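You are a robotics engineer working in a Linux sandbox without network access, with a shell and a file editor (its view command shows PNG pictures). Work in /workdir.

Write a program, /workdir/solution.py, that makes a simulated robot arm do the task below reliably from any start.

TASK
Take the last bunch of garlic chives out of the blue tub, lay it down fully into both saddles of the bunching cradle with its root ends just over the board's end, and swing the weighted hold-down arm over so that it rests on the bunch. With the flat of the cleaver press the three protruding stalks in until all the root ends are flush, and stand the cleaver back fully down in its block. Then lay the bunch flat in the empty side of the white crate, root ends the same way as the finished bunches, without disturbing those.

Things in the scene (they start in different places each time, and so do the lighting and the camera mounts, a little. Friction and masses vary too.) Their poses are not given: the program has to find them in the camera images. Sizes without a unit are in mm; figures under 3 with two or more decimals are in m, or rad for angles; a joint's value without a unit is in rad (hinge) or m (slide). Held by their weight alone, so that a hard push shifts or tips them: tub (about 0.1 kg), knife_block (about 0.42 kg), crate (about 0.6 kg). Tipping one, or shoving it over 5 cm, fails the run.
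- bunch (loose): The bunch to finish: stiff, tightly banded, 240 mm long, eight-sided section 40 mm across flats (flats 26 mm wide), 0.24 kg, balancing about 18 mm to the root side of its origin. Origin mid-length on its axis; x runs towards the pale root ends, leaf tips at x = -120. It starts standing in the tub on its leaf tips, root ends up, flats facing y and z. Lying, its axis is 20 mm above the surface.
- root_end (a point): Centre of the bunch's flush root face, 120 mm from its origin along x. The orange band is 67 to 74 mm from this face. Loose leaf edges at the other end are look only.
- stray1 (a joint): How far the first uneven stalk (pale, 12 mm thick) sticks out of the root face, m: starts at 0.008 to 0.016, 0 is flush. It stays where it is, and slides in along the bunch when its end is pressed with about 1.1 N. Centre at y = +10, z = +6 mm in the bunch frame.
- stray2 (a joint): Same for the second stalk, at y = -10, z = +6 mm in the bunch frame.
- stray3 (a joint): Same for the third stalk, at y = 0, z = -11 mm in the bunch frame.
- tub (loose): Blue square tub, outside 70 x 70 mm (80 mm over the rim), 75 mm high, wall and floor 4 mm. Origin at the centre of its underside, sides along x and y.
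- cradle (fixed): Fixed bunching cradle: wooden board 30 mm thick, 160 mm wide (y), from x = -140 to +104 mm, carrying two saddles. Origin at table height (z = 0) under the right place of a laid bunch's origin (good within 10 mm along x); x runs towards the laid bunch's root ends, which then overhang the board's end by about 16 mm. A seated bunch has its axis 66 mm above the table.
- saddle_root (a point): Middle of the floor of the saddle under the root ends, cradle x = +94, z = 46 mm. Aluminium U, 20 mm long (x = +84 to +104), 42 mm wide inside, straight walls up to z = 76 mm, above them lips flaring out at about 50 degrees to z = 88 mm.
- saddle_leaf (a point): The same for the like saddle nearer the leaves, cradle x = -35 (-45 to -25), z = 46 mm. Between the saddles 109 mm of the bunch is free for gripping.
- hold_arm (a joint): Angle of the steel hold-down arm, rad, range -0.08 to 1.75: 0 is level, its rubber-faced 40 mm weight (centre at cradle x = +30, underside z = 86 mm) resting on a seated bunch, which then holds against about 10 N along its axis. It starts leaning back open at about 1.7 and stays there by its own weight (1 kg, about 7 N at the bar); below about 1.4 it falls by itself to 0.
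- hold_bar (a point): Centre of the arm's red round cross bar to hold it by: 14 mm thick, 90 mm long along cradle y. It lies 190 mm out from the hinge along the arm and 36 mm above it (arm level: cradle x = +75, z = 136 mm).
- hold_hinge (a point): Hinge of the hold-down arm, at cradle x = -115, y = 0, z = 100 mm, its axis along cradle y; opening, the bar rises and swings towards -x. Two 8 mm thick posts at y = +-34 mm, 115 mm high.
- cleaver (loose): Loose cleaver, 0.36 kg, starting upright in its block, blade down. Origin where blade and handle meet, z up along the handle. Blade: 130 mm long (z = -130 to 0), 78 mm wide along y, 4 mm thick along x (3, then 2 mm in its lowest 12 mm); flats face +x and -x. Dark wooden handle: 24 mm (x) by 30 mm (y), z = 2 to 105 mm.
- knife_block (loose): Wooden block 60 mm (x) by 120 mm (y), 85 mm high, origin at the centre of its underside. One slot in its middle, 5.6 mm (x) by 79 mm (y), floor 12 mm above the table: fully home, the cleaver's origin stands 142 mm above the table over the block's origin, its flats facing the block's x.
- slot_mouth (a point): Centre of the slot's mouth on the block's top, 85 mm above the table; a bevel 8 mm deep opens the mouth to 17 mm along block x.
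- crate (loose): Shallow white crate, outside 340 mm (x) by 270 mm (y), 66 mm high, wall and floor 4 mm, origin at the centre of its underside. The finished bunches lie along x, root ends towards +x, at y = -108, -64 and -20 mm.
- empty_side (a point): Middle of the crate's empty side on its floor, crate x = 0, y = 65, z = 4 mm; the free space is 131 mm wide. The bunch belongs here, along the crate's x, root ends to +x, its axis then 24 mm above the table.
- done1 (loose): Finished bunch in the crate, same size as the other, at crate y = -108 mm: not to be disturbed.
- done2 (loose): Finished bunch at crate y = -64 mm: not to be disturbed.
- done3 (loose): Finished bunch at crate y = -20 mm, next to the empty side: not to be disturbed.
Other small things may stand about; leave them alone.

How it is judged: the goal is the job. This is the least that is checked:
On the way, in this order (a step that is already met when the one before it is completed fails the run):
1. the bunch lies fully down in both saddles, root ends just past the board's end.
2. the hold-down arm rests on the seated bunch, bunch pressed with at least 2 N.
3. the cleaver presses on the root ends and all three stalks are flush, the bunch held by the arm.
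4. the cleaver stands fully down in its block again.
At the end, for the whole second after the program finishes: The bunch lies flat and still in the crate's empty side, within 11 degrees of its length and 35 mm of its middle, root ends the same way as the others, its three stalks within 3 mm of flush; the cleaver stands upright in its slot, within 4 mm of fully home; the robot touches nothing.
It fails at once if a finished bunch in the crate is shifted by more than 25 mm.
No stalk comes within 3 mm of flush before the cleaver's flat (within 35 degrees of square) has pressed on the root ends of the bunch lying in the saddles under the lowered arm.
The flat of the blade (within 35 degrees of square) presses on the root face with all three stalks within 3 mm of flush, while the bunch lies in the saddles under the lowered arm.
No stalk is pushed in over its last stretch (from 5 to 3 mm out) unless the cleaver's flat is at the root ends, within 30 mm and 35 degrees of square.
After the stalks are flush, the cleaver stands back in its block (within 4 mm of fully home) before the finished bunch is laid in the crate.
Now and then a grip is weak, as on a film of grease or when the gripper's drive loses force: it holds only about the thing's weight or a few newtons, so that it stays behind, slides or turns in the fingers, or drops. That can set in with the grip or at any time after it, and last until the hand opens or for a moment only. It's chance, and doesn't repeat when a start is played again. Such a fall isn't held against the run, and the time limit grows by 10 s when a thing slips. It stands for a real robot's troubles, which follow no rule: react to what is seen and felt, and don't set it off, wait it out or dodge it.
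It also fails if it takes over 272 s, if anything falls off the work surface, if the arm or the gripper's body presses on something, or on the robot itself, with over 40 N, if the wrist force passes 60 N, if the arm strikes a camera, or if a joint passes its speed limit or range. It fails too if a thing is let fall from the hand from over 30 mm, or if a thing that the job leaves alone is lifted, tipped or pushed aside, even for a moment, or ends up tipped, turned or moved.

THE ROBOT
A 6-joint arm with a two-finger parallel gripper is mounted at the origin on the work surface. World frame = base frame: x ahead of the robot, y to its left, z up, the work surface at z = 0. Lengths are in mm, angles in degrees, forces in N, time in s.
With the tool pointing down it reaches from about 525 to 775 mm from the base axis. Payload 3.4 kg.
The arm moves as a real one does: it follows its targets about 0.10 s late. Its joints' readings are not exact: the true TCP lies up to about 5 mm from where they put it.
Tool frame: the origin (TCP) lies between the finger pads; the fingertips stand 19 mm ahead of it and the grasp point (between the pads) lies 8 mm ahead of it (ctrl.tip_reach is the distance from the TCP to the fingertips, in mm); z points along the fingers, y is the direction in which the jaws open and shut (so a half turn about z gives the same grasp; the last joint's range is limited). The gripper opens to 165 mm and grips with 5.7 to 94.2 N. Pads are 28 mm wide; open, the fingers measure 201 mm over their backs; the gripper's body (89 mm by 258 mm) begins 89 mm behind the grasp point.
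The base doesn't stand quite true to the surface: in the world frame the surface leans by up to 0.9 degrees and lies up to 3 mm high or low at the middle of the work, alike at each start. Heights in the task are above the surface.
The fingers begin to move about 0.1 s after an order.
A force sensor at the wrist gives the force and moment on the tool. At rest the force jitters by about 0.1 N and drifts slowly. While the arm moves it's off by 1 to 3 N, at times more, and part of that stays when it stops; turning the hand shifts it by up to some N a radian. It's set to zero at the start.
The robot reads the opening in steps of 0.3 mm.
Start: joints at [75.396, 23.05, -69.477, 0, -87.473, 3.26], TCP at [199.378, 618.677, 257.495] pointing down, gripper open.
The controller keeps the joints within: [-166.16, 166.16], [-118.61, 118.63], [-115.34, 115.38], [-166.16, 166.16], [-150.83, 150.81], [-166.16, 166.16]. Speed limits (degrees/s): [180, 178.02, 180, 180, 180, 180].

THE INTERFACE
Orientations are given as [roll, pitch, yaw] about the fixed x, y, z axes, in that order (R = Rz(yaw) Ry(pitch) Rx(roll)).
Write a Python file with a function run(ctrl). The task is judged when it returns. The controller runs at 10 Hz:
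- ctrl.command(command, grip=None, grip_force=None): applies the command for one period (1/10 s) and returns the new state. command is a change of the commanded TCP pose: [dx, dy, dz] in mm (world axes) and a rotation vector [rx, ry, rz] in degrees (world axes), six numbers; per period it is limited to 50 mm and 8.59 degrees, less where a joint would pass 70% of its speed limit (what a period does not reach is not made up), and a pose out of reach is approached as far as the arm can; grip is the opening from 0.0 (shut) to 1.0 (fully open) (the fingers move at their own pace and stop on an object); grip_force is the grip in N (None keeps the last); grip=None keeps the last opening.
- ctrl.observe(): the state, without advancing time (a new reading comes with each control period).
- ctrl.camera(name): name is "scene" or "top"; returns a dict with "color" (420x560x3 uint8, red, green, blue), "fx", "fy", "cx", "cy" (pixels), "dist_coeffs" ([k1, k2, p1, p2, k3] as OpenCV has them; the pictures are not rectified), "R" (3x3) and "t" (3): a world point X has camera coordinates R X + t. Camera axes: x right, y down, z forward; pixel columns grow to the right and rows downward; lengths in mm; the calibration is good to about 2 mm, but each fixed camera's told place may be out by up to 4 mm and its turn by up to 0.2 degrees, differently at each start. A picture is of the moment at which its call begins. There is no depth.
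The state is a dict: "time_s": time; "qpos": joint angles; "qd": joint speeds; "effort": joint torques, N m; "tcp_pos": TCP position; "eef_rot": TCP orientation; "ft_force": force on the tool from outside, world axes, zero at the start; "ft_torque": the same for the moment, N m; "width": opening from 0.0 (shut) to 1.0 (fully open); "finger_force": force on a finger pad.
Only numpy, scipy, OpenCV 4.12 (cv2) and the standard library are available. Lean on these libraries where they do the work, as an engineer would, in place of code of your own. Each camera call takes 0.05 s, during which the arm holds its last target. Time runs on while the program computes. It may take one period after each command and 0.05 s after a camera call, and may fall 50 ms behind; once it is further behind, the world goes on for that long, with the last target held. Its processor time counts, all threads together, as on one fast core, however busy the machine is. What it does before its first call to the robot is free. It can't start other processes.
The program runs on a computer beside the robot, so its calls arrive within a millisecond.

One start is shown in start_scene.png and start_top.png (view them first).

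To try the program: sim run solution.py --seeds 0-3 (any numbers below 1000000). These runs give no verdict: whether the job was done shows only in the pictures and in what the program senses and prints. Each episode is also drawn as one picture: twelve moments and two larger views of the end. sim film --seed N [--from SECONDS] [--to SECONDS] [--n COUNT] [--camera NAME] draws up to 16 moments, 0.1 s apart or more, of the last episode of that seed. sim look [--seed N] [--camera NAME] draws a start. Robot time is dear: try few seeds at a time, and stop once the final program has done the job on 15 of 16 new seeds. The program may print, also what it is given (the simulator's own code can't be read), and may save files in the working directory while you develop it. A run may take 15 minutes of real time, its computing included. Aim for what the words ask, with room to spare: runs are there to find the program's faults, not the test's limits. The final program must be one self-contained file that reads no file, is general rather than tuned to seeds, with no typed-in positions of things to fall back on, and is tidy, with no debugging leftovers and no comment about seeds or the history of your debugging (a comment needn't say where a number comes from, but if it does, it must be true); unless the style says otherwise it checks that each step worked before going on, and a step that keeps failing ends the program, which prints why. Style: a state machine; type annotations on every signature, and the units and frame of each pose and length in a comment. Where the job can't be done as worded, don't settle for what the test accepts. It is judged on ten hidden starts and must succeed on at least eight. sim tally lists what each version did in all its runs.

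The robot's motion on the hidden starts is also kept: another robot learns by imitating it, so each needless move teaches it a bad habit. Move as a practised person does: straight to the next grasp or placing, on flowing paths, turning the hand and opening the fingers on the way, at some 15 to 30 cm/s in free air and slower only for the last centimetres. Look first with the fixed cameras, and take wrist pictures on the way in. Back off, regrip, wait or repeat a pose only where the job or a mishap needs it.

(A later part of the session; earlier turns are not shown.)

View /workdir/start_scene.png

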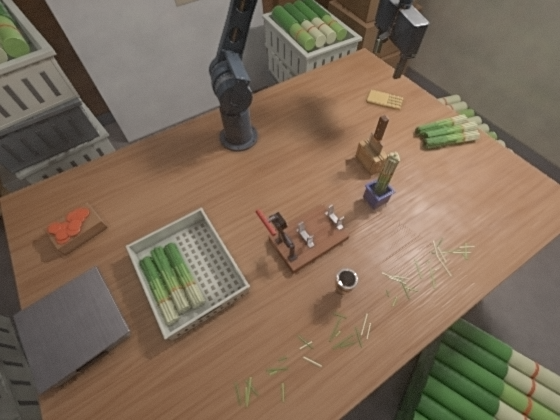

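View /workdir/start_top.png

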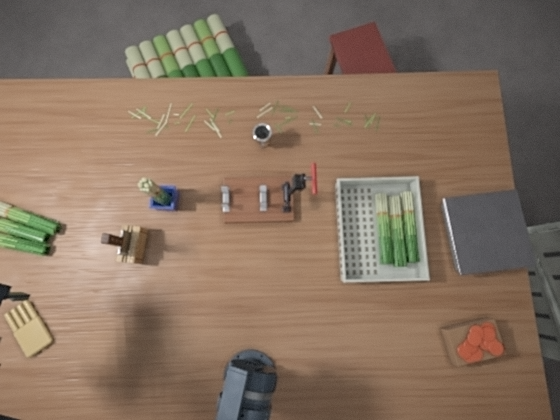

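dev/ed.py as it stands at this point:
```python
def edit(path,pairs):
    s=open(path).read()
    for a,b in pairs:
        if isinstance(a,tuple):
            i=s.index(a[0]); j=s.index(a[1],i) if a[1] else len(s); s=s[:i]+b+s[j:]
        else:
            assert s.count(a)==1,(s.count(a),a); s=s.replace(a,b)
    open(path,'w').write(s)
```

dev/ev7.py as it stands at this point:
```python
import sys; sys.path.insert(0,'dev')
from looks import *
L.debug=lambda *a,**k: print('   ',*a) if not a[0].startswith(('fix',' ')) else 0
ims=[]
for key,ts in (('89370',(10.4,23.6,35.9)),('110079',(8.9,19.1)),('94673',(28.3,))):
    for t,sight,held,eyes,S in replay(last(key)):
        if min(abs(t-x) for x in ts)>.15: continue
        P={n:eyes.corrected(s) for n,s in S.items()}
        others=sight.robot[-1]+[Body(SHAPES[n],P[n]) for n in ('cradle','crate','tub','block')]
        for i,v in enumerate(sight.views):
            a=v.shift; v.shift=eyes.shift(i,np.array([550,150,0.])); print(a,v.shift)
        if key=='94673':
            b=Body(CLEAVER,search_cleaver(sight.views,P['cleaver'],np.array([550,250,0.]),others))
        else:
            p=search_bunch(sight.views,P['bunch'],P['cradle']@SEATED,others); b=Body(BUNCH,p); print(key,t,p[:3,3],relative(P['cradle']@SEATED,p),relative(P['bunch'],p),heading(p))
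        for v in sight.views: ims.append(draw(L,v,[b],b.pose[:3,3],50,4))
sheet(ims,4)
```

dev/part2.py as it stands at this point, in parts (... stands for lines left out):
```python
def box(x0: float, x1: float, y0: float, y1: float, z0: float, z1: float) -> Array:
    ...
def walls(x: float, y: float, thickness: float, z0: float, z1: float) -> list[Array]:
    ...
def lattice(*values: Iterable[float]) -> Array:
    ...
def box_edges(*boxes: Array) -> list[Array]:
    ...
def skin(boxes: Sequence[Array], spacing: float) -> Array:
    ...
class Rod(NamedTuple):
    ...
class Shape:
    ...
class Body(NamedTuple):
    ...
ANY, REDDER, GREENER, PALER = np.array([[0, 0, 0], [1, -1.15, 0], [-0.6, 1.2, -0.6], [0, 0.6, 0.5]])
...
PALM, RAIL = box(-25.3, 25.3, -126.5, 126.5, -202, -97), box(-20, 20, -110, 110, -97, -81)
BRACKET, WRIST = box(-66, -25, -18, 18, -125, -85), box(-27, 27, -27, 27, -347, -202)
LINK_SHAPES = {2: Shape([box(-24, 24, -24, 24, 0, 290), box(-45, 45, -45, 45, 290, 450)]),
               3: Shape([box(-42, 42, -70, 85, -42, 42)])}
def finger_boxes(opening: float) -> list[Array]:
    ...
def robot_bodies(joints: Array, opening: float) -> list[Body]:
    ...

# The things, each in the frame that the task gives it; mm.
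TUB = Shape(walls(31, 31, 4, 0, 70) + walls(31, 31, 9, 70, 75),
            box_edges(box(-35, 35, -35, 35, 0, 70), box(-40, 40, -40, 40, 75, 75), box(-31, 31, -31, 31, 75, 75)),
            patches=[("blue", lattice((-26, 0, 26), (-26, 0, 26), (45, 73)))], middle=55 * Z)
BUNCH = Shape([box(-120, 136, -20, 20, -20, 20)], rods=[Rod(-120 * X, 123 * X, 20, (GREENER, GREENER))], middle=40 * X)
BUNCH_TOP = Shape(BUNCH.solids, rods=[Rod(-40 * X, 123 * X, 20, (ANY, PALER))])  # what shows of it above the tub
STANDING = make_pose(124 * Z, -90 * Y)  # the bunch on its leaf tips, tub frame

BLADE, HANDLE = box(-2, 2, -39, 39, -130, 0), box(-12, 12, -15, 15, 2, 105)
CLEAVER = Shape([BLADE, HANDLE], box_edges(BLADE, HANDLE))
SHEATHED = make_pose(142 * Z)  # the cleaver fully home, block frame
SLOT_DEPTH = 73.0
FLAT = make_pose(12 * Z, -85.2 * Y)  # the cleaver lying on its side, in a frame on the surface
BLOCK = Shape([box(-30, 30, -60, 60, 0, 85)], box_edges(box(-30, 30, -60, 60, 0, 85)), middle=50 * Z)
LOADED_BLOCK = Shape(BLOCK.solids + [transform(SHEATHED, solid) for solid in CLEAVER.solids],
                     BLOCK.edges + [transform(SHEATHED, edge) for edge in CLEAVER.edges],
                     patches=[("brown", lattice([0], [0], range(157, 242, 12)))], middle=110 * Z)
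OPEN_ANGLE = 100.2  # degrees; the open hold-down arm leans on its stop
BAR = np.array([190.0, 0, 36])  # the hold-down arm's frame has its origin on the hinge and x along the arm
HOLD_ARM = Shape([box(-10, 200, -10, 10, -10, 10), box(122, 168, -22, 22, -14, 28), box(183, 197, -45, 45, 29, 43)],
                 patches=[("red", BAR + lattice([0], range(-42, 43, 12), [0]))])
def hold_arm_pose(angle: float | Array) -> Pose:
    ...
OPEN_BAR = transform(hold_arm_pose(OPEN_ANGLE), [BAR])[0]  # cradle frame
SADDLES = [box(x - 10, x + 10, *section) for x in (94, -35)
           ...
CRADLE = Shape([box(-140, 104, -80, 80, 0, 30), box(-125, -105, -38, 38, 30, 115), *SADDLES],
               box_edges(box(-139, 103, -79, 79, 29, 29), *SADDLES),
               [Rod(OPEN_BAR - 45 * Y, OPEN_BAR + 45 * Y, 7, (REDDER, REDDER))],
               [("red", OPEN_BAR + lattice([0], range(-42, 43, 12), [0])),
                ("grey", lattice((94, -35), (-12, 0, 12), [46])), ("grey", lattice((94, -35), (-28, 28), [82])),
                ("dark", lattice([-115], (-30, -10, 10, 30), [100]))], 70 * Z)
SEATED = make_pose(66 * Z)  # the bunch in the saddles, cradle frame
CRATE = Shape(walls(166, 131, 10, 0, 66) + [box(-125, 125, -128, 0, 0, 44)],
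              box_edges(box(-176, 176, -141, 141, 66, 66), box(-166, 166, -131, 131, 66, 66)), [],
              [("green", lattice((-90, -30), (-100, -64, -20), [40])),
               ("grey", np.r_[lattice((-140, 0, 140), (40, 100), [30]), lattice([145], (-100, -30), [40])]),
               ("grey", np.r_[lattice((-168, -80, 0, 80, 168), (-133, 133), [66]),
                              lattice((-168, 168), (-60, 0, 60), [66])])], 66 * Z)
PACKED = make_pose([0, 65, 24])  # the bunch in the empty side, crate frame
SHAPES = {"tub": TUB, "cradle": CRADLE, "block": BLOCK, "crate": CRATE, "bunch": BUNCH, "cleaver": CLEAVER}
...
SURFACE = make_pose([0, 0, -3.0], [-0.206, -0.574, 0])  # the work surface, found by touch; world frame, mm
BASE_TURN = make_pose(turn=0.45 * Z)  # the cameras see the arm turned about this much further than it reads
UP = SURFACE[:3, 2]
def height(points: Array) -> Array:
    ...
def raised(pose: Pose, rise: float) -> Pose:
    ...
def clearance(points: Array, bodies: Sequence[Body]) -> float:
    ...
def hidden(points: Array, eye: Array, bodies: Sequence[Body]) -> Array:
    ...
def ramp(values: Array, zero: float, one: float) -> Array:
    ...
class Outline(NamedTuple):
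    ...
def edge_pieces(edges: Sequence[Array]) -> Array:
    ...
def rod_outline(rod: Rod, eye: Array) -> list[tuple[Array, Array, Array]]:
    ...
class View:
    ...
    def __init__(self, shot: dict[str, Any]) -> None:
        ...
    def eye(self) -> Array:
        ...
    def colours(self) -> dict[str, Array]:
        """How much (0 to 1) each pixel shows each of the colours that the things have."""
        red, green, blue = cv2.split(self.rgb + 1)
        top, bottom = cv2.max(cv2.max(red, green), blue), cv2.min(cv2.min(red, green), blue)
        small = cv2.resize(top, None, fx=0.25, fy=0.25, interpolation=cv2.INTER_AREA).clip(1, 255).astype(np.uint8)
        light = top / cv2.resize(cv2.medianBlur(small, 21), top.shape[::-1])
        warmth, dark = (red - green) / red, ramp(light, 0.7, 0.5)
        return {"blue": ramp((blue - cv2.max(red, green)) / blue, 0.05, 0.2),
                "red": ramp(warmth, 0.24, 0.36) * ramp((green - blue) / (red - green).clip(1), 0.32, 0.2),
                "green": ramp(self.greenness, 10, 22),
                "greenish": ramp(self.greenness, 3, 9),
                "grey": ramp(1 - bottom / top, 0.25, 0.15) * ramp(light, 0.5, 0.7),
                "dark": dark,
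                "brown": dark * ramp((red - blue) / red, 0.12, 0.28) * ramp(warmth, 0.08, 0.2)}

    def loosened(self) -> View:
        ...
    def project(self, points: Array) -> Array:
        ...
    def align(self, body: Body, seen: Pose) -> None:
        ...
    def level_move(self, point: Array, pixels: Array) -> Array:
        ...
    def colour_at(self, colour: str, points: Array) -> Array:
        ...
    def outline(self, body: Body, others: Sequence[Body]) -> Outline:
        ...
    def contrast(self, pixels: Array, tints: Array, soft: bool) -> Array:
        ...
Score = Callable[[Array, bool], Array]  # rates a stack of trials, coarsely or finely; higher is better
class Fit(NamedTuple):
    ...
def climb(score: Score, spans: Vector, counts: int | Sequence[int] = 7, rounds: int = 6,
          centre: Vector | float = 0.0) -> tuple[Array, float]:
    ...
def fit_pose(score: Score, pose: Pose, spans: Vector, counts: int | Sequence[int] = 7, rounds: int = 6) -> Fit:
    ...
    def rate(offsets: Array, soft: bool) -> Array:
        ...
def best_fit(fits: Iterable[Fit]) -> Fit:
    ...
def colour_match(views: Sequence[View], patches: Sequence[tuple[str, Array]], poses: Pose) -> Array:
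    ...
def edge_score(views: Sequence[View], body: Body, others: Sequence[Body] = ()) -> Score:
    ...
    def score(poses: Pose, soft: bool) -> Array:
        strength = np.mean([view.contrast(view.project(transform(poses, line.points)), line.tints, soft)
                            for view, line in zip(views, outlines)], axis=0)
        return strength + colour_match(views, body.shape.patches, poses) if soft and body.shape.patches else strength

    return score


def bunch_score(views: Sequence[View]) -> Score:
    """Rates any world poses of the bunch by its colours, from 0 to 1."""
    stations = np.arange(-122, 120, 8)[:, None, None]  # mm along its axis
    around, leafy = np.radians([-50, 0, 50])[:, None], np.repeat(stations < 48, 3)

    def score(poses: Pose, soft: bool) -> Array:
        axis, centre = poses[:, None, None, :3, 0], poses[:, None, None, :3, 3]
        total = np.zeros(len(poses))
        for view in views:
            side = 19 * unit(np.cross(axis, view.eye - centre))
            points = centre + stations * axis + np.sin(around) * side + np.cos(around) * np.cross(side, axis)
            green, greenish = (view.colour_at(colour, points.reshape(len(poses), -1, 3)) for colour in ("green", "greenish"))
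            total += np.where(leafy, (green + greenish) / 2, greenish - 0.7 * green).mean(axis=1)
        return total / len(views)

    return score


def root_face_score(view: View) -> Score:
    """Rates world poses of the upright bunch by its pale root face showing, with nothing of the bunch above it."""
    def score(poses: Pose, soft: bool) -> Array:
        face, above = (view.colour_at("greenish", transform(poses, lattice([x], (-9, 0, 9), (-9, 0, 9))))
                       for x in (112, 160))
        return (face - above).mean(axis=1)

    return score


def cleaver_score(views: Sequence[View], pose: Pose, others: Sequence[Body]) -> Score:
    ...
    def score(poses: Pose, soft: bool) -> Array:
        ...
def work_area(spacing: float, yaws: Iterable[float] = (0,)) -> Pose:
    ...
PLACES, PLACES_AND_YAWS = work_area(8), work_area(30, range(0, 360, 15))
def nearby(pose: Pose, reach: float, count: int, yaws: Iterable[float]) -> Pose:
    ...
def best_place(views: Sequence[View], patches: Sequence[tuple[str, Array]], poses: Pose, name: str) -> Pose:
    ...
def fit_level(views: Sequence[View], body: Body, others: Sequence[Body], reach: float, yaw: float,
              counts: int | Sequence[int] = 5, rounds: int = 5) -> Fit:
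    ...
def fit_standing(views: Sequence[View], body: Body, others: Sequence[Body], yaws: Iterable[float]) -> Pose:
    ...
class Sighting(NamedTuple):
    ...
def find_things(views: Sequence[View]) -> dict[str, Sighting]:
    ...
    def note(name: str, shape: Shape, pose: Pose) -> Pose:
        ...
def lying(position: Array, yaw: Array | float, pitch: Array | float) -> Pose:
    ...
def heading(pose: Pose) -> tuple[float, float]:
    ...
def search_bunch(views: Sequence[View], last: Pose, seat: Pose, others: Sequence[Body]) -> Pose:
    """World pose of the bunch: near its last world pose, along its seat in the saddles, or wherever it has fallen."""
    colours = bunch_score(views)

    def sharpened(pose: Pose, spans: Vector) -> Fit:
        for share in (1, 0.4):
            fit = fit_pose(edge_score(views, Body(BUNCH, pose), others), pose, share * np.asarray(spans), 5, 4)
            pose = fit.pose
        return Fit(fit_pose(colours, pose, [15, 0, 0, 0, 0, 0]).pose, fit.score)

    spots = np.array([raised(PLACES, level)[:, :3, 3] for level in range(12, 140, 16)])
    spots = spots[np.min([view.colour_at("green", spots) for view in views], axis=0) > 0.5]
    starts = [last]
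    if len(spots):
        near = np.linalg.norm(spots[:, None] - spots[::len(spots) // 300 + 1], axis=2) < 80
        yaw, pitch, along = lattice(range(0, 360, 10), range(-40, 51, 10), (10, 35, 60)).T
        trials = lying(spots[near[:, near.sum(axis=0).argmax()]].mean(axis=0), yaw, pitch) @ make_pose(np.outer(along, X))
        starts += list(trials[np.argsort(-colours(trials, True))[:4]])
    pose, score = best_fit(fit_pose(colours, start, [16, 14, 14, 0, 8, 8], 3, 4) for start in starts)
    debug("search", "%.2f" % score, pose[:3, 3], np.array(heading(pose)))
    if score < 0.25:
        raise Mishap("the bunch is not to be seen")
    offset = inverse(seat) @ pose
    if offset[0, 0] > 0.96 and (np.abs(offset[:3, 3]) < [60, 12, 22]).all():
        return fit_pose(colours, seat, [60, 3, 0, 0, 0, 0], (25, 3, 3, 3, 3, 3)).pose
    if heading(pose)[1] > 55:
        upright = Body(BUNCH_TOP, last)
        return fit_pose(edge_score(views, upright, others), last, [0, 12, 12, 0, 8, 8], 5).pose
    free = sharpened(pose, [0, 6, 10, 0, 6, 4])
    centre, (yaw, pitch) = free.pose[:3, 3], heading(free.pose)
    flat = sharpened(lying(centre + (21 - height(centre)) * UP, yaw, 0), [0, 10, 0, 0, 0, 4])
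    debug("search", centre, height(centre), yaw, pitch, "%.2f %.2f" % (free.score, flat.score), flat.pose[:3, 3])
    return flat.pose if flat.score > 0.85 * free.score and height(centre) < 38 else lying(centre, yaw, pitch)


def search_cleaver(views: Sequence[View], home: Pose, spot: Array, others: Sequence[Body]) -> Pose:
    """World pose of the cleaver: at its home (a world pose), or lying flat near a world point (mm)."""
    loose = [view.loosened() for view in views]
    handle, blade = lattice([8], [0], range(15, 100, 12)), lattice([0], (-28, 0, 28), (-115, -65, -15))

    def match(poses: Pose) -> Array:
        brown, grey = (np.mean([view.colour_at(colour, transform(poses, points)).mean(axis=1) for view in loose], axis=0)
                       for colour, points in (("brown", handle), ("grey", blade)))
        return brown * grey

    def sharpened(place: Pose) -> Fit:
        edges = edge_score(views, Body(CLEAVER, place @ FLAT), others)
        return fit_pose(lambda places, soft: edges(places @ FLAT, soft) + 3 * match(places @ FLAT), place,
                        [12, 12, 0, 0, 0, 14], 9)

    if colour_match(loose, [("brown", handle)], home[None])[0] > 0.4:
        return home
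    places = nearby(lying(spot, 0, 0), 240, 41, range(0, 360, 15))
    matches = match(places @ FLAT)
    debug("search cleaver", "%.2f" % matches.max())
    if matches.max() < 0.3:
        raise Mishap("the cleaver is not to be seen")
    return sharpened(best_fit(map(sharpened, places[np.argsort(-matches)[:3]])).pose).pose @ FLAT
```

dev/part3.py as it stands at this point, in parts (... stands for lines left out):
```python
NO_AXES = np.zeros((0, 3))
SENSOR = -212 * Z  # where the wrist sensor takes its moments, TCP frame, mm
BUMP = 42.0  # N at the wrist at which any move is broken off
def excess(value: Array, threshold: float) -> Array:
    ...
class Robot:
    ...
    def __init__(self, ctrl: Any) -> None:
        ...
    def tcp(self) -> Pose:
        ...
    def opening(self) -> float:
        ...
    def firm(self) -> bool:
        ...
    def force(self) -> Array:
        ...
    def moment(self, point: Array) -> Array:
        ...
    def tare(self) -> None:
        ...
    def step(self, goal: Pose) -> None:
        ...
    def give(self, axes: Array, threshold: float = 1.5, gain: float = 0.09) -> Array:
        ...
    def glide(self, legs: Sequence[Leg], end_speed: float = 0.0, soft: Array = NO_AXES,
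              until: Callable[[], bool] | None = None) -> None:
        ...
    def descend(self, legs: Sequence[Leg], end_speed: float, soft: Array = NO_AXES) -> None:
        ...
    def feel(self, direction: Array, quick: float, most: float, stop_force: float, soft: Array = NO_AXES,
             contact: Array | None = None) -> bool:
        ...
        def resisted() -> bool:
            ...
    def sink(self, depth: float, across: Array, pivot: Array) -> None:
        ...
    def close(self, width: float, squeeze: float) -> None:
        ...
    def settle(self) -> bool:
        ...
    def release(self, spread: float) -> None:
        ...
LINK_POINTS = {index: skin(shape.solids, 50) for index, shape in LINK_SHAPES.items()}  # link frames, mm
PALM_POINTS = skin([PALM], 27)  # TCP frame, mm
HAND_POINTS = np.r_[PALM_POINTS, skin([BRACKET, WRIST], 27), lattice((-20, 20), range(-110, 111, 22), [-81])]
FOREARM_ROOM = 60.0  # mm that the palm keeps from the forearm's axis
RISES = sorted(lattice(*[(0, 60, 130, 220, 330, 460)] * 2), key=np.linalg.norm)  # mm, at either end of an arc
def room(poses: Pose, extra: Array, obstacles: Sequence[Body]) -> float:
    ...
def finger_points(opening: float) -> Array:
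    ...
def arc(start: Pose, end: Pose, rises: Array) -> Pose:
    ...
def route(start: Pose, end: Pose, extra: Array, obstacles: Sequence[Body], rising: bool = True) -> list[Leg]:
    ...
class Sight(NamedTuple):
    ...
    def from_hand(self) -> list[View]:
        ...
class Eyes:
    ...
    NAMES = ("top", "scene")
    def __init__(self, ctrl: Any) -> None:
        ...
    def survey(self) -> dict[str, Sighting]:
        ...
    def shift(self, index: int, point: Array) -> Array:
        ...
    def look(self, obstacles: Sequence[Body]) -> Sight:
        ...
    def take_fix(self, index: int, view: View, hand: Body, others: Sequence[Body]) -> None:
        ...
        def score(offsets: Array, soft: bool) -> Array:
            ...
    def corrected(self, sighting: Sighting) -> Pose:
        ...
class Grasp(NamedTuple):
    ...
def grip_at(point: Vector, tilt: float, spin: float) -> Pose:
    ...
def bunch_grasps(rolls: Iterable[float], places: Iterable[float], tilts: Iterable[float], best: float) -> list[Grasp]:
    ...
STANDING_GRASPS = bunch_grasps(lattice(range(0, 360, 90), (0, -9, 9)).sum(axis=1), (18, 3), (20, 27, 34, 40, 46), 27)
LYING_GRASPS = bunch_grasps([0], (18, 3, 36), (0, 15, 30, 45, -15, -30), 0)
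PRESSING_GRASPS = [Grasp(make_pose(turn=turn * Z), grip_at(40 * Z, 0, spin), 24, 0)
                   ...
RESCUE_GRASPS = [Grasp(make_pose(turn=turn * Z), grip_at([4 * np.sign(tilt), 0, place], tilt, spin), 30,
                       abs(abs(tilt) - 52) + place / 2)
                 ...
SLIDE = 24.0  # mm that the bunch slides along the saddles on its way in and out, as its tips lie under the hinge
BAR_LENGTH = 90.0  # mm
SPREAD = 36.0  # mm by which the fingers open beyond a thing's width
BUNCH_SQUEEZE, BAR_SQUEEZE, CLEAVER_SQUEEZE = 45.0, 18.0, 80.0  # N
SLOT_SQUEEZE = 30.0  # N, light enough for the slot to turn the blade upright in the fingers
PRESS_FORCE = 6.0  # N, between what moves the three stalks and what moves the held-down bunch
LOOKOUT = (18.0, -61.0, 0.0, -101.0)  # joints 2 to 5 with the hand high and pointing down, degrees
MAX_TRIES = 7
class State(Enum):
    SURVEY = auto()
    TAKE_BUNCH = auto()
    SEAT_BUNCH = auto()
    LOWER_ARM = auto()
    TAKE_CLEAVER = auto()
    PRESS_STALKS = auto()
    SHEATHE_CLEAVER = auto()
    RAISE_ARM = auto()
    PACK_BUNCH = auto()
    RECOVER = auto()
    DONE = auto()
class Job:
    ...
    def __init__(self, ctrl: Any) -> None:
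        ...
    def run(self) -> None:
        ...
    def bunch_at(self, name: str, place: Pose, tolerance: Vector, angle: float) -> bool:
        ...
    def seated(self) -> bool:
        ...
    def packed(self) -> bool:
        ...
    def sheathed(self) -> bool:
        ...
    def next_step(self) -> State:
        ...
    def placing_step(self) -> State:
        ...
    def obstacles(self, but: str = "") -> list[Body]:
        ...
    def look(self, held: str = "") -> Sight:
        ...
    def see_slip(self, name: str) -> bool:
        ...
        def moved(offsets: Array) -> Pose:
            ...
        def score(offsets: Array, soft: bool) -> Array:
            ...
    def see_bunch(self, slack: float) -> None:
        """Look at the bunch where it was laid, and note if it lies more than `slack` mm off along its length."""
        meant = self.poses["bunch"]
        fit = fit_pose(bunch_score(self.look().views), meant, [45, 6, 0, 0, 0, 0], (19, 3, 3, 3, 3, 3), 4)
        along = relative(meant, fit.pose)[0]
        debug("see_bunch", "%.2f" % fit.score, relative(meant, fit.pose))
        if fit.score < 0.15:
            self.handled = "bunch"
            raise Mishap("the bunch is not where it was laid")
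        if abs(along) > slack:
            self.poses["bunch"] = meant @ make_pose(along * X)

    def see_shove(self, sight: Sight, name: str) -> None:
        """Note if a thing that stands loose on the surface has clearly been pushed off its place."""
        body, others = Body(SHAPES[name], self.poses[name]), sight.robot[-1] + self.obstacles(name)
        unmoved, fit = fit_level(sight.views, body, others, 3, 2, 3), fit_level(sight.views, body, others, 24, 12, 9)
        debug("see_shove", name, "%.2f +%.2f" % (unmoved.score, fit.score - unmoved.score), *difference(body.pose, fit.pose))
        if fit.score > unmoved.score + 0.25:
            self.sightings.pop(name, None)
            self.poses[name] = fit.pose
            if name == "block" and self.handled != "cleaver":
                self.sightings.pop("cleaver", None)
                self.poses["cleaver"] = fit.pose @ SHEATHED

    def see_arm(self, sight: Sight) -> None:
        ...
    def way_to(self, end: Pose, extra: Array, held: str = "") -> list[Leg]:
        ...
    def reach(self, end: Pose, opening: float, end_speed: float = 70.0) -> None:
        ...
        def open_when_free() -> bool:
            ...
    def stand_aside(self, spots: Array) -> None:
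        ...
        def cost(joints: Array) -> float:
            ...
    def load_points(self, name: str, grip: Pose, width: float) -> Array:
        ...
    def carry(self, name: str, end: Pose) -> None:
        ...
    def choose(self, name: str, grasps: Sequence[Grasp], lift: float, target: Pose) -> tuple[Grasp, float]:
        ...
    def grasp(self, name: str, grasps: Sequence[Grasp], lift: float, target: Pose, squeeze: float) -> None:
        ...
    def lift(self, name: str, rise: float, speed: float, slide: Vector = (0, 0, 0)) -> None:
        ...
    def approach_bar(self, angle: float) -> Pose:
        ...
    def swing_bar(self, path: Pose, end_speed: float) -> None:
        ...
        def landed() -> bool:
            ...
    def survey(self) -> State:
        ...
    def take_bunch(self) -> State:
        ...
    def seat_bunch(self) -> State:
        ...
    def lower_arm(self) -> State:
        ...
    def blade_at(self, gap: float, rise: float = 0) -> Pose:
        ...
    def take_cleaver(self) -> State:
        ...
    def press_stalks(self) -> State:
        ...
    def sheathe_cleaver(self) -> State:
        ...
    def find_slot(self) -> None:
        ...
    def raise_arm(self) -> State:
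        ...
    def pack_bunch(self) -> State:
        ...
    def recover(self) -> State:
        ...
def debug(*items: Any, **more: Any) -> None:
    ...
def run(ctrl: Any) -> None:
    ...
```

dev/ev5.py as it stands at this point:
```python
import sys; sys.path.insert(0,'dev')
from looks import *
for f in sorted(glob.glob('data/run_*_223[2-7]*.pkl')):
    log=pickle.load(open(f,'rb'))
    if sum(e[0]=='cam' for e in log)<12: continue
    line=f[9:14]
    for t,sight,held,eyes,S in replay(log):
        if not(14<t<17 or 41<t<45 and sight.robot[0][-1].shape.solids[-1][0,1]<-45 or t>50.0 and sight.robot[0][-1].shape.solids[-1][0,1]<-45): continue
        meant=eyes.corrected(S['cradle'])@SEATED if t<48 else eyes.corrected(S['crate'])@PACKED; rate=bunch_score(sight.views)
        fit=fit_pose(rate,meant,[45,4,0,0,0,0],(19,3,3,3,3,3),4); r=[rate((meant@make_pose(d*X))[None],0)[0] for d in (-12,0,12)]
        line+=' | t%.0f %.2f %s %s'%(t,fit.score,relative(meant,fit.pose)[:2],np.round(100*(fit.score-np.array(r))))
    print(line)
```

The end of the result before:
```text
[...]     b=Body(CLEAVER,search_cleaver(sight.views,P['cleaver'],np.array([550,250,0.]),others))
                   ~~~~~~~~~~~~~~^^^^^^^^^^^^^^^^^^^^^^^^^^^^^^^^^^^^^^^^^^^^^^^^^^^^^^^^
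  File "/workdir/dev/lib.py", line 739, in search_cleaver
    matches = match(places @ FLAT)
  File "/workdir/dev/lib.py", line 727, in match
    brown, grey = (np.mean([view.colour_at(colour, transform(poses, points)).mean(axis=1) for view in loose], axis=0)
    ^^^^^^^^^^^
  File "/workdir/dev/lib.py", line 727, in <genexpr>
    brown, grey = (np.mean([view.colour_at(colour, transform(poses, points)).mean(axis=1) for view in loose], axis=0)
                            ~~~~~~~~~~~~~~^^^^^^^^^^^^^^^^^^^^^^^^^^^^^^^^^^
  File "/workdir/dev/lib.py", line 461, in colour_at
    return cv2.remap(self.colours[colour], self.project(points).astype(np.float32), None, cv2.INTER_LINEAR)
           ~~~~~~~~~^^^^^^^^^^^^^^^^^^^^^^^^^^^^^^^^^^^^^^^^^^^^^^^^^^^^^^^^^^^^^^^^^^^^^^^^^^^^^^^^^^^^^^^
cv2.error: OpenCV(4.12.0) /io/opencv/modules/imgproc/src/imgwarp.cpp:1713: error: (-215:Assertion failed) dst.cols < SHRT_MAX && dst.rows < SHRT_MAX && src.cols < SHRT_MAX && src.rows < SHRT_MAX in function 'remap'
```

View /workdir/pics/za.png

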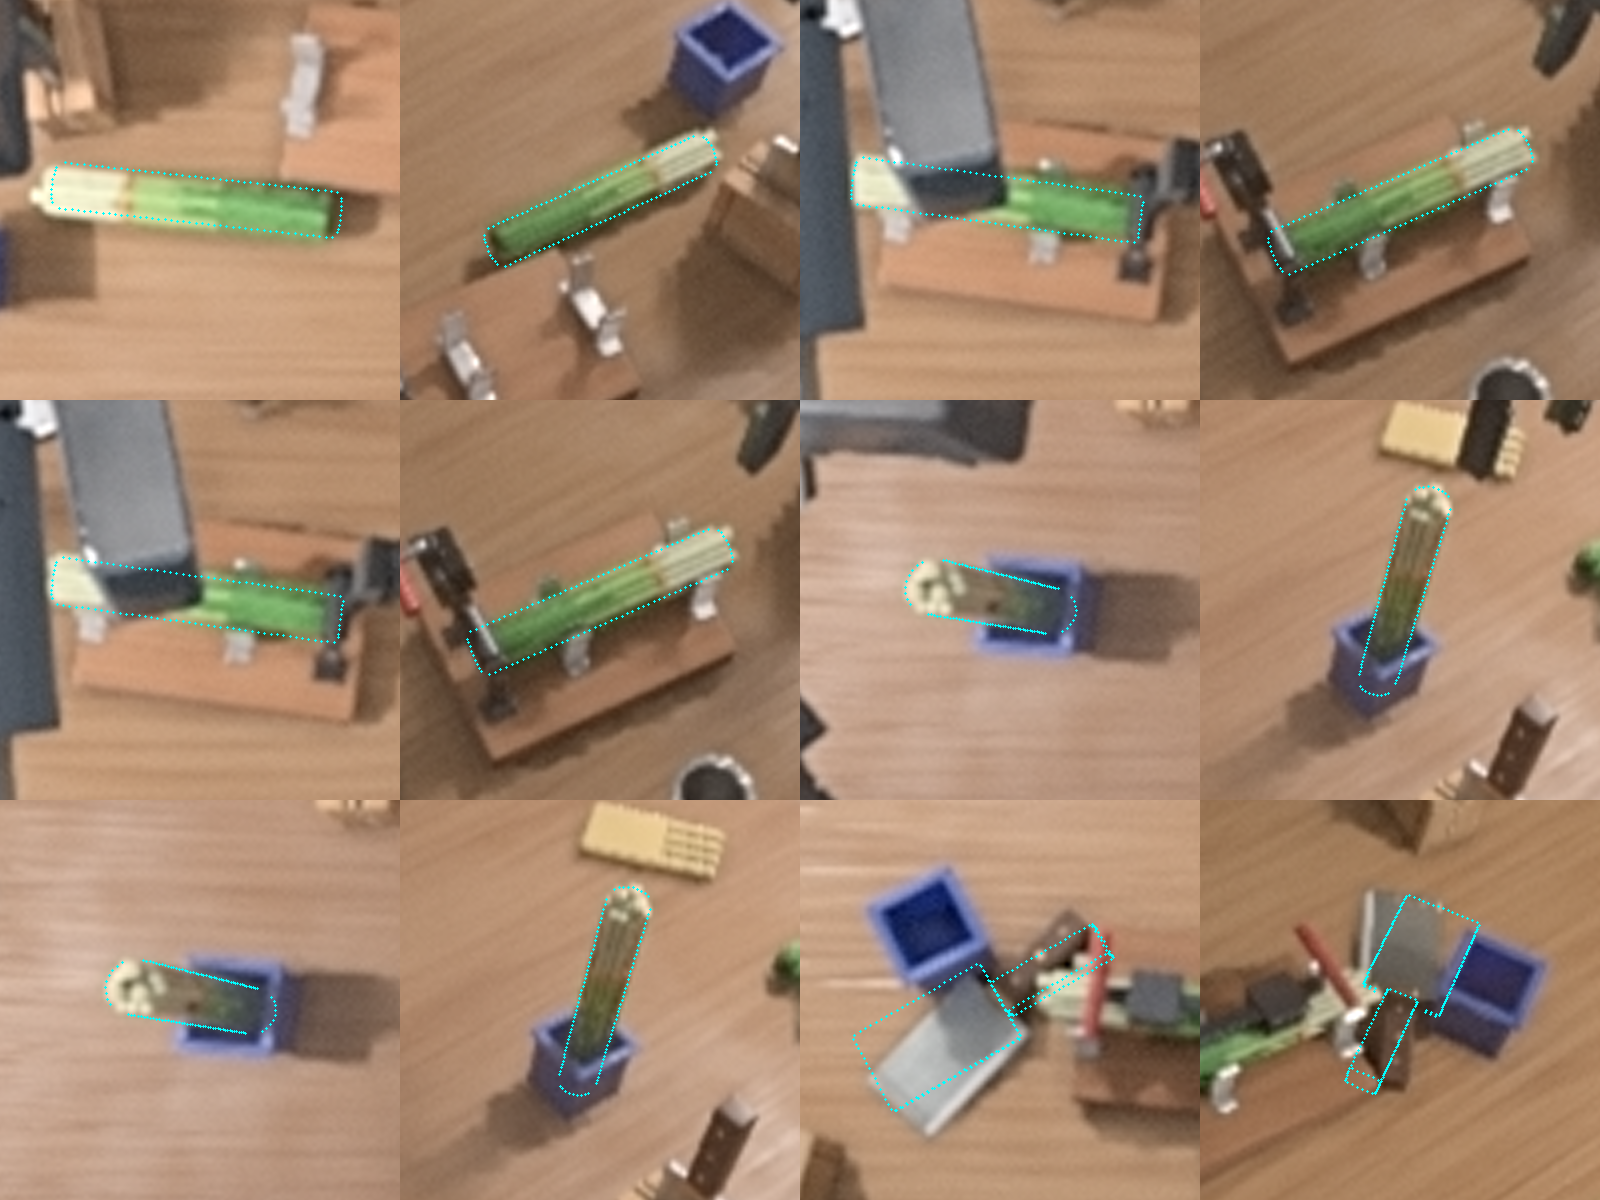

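```bash
cd /workdir; python3 - <<'E'
import sys; sys.path.insert(0,'dev')
from ed import edit
edit('dev/part2.py',[('240, 41, range(0, 360, 15))','220, 35, range(0, 360, 15))'),
('''                "green": ramp(self.greenness, 10, 22),
''','''                "green": ramp(self.greenness, 10, 22),
                "leafy": ramp(self.greenness, 0, 60),
'''),
(('def bunch_score','def root_face_score'),'''def bunch_colour(view: View, colour: str, poses: Pose, stations: Vector) -> Array:
    """Amount of a colour on the near side of the bunch, for each world pose and each station (mm along its axis)."""
    axis, centre = poses[:, None, None, :3, 0], poses[:, None, None, :3, 3]
    side, around = 19 * unit(np.cross(axis, view.eye - centre)), np.radians([-50, 0, 50])[:, None]
    points = centre + np.asarray(stations)[:, None, None] * axis + np.sin(around) * side + np.cos(around) * np.cross(side, axis)
    return view.colour_at(colour, points.reshape(len(poses), -1, 3)).reshape(len(poses), -1, 3).mean(axis=2)


def bunch_score(views: Sequence[View]) -> Score:
    """Rates any world poses of the bunch by its colours, from 0 to 1."""
    stations = np.arange(-120, 121, 12)

    def score(poses: Pose, soft: bool) -> Array:
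        green, greenish = (np.mean([bunch_colour(view, colour, poses, stations) for view in views], axis=0)
                           for colour in ("green", "greenish"))
        return np.where(stations < BAND, (green + greenish) / 2, greenish - 0.7 * green).mean(axis=1)

    return score


def band_offset(views: Sequence[View], pose: Pose, reach: float) -> float:
    """How far (mm, within +-reach) along its axis the bunch lies from a world pose, by where its green ends."""
    offsets, steps = np.arange(-reach, reach + 1), 0.0
    poses = pose @ make_pose(np.outer(offsets, X))
    for view in views:
        leaves, roots = bunch_colour(view, "leafy", poses, [BAND - 8, BAND + 8]).T
        steps += (leaves - roots) * bunch_colour(view, "greenish", poses, [BAND + 16, BAND + 28]).prod(axis=1)
    debug("band", 100 * steps.max())
    return float(offsets[np.argmax(steps)]) if np.max(steps) > 0.12 else 0.0


'''),
('STANDING = make_pose(124','BAND = 46.0  # where the green gives way to the band and the pale roots, along x\nSTANDING = make_pose(124'),
('''        for share in (1, 0.4):
            fit = fit_pose(edge_score(views, Body(BUNCH, pose), others), pose, share * np.asarray(spans), 5, 4)
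            pose = fit.pose
        return Fit(fit_pose(colours, pose, [15, 0, 0, 0, 0, 0]).pose, fit.score)
''','''        for share in (1, 0.4):
            pose, score = fit_pose(edge_score(views, Body(BUNCH, pose), others), pose, share * np.array(spans), 5, 4)
        return Fit(pose @ make_pose(band_offset(views, pose, 18) * X), score)
'''),
('return fit_pose(colours, seat, [60, 3, 0, 0, 0, 0], (25, 3, 3, 3, 3, 3)).pose','return seat @ make_pose(band_offset(views, seat, 60) * X)'),
])
edit('dev/part3.py',[(('        meant = self.poses["bunch"]\n        fit =','    def see_shove'),'''        views, meant = self.look().views, self.poses["bunch"]
        along = band_offset(views, meant, 45)
        seen = meant @ make_pose(along * X)
        debug("see_bunch", "%.2f" % bunch_score(views)(seen[None], False)[0], along)
        if bunch_score(views)(seen[None], False)[0] < 0.12:
            self.handled = "bunch"
            raise Mishap("the bunch is not where it was laid")
        if abs(along) > slack:
            self.poses["bunch"] = seen

''')])
s=open('dev/ev5.py').read(); i=s.index('        fit=fit_pose'); j=s.index('    print(line)')
open('dev/ev5.py','w').write(s[:i]+'''        L.debug=lambda *a,**k: a[0]=='band' and B.append(a[1]); B=[]; d=band_offset(sight.views,meant,45)
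        line+=' | t%.0f %.2f %4.0f (%.0f)'%(t,rate(meant[None],0)[0],d,B[0])
'''+s[j:])
E
cat dev/core.py dev/part2.py dev/part3.py > dev/lib.py; python3 dev/ev7.py | grep -v '^\['; python3 dev/ev5.py
```

View /workdir/pics/za.png

```text
    search 0.96 [513.  179.9  20.2] [85.4 -7.3]
    band 40.579243
    band 42.176975
    search [510.6 180.8  10.4] 8.931990361696657 85.03361243386352 -4.6702044181459 2.36 2.32 [514.8 174.5  22.5]
89370 10.375 [514.8 174.5  22.5] [177.1 110.  -45. ] [-103.  -198.1  -47.8] (np.float64(83.10685462136352), np.float64(7.744662942385587e-19))
    search 0.77 [595.   -0.7  63.3] [85.  -9.9]
    band 23.976751
89370 23.6167 [596.9 -11.1  69. ] [ 5. -0.  0.] [ -58.  -387.2 -124.2] (np.float64(81.18865966796875), np.float64(2.0745067103470045e-17))
    search 0.76 [596.6  -4.4  67.6] [ 85.1 -12. ]
    band 22.435377
89370 35.9083 [596.6 -14.5  69. ] [1. 0. 0.] [ -58.  -390.9 -123.9] (np.float64(81.18865966796875), np.float64(2.0745067103470045e-17))
    search 0.34 [405.2 398.3 162.2] [-43.3  75.5]
110079 8.9 [408.8 384.5 123.7] [379.3 245.5  58. ] [0.  0.7 1.5] (np.float64(-42.66317409733625), np.float64(89.03482882074917))
    search 0.35 [400.2 404.6 162.2] [-46.2  68. ]
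110079 19.0833 [408.4 384.4 123.7] [379.7 245.9  58. ] [-0.   1.1  1.8] (np.float64(-48.4374999999995), np.float64(88.96905436794607))
    search cleaver 0.77
10012 | t15 0.68    0 (33) | t44 0.50    0 (4) | t53 0.32   -2 (14)
10239 | t15 0.75    1 (43) | t44 0.52    0 (8) | t52 0.31   -6 (17)
11007 | t16 0.71    1 (33)
64903 | t16 0.69    0 (38) | t44 0.55    0 (9) | t52 0.35   -5 (15)
68751 | t15 0.53   -1 (17) | t54 0.31    0 (11)
71759 | t16 0.63   -2 (39) | t44 0.53    0 (9) | t52 0.45   -5 (25)
75381 | t15 0.75    0 (54) | t42 0.54    0 (8) | t50 0.28    0 (12)
78686 | t16 0.67   -1 (39) | t44 0.53    0 (6) | t52 0.34   -9 (15)
81043 | t14 0.66   -1 (42) | t43 0.54    0 (7) | t52 0.39   -6 (17)
83227 | t15 0.71    0 (42) | t43 0.58    0 (6) | t52 0.38   -7 (30)
```

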